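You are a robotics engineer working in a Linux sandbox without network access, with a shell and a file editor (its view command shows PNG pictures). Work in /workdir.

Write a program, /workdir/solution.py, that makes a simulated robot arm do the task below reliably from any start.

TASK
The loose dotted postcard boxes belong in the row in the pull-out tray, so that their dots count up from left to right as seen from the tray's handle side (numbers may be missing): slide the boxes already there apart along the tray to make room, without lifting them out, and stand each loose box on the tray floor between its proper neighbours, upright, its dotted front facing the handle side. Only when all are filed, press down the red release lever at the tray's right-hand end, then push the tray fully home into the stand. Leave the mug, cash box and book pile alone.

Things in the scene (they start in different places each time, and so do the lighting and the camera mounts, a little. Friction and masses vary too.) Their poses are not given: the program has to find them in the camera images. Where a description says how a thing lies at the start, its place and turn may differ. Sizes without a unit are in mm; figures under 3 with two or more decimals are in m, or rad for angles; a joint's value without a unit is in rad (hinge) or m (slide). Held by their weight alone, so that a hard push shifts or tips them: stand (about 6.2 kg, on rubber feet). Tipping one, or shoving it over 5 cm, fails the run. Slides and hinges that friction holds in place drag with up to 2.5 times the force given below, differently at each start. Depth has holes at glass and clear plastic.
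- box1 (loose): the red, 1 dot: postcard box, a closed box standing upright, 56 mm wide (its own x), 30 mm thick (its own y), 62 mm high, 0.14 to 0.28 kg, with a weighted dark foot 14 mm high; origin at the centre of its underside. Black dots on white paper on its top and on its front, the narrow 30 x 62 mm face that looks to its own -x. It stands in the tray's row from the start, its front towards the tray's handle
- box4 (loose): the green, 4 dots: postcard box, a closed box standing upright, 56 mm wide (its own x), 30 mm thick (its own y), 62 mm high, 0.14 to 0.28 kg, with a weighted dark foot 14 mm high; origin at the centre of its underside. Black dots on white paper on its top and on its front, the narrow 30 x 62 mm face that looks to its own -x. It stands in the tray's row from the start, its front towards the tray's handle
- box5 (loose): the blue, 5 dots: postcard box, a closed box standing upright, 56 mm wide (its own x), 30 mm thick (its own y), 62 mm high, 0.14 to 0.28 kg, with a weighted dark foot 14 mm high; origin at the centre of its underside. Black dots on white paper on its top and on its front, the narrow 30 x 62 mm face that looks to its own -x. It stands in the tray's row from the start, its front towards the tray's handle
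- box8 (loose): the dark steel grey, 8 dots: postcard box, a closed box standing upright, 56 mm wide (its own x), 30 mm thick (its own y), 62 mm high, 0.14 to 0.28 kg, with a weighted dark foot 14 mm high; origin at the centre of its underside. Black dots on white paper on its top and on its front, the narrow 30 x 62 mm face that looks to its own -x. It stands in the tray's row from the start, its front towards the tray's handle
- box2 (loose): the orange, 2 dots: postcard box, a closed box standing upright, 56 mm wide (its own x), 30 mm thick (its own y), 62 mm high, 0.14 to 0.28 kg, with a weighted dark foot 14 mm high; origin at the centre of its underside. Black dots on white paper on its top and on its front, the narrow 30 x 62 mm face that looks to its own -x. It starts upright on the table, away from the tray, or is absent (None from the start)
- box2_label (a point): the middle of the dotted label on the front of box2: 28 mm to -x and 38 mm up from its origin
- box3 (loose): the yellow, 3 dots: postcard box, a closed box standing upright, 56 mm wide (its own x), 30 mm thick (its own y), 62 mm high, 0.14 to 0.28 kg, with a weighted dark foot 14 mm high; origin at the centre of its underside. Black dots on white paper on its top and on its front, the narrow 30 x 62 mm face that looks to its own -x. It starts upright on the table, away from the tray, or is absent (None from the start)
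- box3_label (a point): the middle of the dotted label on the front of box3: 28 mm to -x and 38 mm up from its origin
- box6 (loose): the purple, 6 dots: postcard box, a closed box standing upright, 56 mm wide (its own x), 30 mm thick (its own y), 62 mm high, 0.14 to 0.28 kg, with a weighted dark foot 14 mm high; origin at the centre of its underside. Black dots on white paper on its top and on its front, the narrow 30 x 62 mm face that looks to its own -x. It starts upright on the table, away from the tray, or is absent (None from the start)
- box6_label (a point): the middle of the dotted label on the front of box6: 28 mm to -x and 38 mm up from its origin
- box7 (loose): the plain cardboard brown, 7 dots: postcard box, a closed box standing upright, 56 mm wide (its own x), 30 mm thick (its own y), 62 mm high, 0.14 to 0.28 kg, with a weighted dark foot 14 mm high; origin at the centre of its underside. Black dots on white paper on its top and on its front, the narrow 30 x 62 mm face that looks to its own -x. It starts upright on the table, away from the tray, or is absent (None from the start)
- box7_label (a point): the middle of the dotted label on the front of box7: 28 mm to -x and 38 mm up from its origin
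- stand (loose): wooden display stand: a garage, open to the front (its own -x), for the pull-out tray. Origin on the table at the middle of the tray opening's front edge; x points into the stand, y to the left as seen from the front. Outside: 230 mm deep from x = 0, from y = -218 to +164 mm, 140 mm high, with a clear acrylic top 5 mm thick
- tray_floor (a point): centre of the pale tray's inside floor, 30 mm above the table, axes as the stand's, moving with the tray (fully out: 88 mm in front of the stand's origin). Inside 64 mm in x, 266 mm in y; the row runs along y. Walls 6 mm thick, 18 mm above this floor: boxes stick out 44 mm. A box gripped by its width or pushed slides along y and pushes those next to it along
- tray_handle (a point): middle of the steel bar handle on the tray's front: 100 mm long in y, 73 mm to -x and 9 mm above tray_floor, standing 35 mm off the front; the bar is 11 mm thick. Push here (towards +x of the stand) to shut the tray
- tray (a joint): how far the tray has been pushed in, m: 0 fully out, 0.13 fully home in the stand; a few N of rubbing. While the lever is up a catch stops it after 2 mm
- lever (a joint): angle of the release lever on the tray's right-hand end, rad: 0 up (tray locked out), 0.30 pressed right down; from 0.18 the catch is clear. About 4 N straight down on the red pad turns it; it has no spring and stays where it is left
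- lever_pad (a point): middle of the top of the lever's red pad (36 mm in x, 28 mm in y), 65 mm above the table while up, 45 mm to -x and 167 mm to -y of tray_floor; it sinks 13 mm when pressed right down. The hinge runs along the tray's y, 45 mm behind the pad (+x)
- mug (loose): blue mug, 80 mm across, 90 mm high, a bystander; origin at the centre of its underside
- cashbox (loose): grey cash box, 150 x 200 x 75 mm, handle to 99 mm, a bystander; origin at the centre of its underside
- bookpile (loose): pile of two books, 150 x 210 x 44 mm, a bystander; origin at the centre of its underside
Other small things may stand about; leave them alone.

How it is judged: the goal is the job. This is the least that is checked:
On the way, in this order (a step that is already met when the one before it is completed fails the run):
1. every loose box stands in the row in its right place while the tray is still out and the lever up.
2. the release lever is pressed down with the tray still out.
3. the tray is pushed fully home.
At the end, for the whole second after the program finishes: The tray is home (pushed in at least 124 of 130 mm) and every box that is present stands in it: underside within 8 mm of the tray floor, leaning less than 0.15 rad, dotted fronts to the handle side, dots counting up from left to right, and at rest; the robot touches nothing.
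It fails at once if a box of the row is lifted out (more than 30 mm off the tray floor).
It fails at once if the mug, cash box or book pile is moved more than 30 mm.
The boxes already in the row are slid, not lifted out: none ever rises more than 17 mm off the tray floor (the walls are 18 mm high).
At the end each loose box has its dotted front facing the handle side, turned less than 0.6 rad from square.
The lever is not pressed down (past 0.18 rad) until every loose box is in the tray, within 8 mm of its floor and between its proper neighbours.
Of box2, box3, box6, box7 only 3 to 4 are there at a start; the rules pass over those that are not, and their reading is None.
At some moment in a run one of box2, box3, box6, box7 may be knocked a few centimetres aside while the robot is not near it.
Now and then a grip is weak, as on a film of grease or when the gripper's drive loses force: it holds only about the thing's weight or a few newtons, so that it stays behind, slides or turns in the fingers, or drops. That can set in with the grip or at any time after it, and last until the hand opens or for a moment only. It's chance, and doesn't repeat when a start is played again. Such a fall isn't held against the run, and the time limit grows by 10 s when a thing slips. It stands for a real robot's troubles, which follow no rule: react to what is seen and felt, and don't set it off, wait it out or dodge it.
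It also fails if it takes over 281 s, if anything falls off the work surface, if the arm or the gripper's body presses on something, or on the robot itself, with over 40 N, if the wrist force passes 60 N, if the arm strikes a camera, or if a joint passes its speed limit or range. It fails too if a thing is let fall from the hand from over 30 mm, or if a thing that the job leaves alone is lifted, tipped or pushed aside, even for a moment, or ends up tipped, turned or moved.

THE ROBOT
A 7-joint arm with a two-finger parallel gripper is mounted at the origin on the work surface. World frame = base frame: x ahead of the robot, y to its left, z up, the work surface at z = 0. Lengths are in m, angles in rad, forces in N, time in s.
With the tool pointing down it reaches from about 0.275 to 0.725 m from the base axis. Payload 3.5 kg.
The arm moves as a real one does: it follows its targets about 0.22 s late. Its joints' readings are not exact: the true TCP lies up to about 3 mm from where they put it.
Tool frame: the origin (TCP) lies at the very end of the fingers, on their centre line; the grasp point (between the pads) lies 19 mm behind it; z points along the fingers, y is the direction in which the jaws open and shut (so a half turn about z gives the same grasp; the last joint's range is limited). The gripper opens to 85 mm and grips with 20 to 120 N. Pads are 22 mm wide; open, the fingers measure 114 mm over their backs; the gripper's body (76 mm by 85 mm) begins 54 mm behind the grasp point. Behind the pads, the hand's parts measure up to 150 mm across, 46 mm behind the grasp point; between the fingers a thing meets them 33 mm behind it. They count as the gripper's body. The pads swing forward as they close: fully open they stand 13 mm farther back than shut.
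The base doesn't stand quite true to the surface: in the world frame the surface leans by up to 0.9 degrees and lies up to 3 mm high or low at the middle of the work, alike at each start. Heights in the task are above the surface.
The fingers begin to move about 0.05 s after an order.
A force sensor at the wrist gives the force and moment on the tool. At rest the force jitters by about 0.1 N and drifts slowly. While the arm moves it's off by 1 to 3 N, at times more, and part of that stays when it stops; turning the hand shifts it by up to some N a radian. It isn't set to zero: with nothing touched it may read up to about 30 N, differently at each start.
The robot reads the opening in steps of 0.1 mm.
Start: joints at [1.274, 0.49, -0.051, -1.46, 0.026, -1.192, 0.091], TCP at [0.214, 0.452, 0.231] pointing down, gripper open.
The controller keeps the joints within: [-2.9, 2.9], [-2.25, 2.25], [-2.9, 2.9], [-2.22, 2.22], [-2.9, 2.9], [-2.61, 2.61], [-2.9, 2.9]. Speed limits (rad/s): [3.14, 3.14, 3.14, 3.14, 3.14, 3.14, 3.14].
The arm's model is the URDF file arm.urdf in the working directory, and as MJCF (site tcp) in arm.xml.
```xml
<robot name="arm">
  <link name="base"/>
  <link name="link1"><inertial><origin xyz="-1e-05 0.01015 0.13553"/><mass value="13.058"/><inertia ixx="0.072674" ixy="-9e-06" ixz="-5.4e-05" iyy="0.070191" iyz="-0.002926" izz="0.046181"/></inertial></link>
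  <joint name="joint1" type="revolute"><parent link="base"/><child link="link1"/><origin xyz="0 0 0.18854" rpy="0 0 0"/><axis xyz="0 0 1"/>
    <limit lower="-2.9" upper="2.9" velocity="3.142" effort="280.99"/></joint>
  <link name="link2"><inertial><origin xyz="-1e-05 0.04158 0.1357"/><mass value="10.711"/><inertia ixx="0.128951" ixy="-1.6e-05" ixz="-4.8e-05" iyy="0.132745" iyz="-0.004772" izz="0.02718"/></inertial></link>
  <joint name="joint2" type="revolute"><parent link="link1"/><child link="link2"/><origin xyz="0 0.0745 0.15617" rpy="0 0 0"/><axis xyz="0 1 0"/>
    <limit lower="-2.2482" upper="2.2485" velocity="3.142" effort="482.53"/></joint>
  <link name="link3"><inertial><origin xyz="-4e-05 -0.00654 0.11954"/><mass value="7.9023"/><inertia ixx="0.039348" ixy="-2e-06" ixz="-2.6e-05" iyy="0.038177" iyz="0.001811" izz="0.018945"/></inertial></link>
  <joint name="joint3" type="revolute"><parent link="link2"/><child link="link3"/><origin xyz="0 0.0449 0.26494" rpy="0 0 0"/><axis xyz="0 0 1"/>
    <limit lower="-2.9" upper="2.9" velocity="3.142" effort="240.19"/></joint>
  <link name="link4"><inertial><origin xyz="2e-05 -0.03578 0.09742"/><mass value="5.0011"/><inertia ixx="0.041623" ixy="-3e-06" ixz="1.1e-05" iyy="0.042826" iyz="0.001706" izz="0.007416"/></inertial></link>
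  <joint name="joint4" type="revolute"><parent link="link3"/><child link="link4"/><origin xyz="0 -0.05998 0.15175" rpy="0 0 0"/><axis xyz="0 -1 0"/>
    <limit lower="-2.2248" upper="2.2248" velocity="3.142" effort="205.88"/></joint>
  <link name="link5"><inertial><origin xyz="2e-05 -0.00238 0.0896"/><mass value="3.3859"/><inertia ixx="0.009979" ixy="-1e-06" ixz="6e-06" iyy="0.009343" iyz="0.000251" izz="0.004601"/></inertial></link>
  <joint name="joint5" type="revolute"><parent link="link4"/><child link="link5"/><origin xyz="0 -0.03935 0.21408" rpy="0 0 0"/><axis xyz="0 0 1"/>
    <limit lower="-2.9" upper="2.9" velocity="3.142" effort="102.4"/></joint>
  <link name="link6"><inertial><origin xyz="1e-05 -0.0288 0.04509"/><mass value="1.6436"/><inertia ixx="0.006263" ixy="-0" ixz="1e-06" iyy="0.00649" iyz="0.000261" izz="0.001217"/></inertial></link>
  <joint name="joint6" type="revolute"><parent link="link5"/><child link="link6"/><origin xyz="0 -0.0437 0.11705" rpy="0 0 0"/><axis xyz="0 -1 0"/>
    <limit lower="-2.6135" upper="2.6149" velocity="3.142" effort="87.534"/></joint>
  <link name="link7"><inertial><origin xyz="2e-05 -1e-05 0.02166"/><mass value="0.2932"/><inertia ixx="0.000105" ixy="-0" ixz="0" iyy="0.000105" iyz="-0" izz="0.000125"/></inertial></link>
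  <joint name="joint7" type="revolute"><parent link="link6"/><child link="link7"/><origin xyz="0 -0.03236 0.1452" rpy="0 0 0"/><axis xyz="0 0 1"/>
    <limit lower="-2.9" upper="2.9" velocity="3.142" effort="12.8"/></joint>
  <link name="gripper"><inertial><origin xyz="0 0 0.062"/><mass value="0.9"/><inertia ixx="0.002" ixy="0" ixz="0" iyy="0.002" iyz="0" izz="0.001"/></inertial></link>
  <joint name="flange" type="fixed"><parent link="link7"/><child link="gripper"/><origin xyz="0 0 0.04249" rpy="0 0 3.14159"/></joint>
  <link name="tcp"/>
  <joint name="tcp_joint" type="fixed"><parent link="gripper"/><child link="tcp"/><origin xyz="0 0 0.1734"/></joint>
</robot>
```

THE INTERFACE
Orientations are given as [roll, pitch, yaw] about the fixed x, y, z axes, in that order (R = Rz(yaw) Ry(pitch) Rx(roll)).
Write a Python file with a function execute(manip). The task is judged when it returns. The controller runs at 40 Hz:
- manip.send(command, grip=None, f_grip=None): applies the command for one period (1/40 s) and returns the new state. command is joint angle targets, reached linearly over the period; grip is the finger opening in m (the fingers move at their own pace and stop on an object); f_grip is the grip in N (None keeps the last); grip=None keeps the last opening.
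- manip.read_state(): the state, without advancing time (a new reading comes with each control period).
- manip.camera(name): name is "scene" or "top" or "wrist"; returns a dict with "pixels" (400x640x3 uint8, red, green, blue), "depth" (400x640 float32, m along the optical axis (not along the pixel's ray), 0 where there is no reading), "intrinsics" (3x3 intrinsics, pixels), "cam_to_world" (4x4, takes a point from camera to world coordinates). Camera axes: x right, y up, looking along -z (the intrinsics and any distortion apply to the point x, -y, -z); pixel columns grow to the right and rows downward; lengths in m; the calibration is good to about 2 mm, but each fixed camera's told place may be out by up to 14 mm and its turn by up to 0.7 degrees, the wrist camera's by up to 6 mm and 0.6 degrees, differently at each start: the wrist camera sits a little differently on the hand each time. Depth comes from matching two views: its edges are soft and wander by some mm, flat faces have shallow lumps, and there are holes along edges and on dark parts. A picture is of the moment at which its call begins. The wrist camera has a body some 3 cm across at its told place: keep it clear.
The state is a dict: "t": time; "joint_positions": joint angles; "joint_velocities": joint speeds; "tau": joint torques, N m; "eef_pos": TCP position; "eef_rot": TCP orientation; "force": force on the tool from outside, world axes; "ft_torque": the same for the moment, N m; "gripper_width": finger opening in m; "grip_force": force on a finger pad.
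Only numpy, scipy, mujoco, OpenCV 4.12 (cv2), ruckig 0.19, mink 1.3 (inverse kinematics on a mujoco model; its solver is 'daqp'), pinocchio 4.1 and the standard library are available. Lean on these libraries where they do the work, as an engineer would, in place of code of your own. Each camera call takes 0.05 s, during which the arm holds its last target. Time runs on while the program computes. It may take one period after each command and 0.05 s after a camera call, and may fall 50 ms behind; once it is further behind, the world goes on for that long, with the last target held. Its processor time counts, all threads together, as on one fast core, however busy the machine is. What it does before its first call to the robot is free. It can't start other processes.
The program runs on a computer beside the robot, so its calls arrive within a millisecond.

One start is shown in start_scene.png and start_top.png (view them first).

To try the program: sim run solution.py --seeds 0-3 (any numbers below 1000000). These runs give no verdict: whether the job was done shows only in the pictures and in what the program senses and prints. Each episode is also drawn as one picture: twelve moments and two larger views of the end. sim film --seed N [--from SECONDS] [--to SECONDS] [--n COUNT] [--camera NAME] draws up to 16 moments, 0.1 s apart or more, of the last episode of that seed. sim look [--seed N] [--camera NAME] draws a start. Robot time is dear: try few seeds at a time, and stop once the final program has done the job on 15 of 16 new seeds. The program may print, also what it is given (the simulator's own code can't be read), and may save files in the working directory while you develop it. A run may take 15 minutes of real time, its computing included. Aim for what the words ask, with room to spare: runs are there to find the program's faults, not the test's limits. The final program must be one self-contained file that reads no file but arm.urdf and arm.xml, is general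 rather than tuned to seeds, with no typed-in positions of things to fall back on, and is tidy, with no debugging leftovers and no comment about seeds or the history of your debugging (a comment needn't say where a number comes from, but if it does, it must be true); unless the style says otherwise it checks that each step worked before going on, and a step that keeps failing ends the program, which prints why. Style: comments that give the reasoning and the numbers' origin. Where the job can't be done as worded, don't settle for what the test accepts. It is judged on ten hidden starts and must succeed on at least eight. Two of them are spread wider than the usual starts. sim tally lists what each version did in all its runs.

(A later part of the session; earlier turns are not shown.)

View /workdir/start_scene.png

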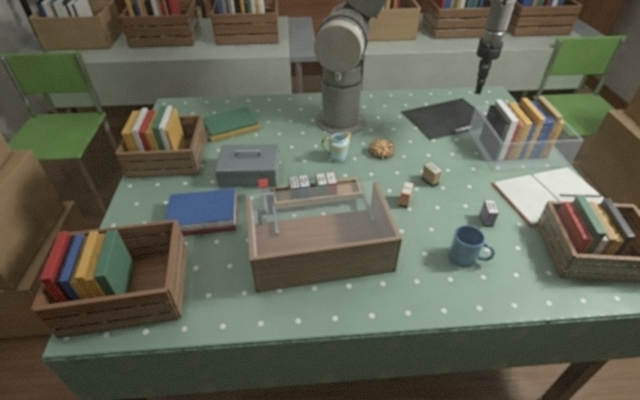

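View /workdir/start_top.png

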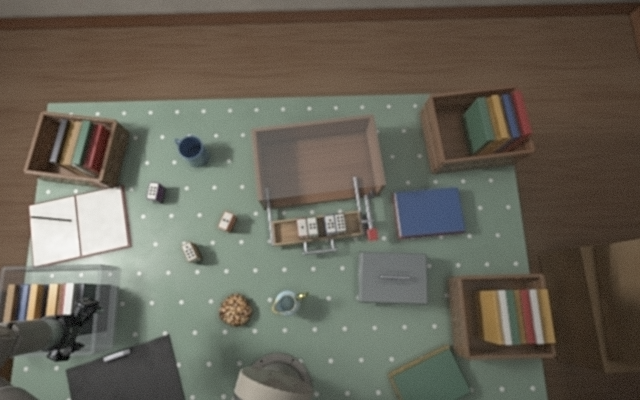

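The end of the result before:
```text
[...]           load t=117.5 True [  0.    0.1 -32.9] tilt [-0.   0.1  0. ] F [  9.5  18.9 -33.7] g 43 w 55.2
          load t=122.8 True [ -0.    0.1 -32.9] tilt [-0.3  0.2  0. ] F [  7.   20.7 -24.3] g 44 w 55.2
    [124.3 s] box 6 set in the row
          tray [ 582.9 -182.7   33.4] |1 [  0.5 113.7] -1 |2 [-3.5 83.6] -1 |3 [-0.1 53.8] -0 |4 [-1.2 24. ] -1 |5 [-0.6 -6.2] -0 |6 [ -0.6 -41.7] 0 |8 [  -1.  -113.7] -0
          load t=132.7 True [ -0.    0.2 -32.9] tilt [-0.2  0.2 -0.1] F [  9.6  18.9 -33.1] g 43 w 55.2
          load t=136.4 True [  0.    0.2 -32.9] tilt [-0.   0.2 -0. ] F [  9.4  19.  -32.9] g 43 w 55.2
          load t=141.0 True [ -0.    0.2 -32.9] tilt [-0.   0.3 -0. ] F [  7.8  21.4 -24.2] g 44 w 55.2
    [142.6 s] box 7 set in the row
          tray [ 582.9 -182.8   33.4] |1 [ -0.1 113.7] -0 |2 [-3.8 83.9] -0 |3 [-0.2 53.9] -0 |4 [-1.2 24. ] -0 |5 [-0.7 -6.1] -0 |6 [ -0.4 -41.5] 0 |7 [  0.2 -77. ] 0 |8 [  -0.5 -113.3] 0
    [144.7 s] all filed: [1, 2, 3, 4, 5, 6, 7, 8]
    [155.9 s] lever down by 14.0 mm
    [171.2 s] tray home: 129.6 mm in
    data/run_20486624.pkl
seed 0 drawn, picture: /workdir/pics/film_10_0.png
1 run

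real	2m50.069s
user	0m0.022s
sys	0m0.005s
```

View /workdir/pics/film_10_0.png

```bash
cd /workdir; ls -la data | tail -3
```

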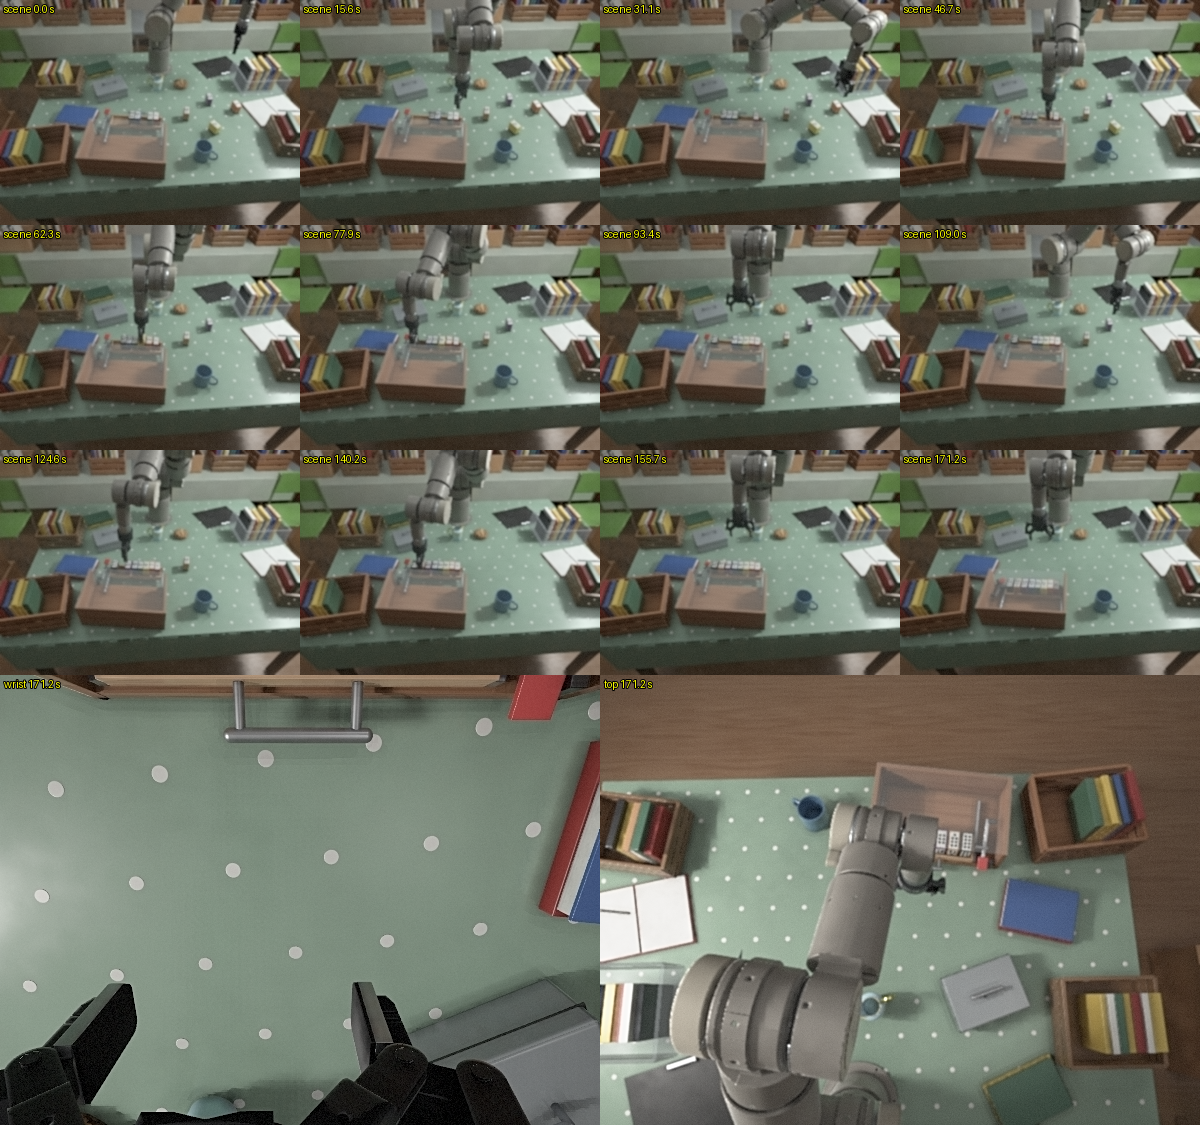

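```text
-rw-r--r-- 1 agent agent 25790914 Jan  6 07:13 cap1_597.pkl
-rw-r--r-- 1 agent agent 23926891 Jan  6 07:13 cap1_614.pkl
-rw-r--r-- 1 agent agent 67108864 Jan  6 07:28 run_20486624.pkl
```

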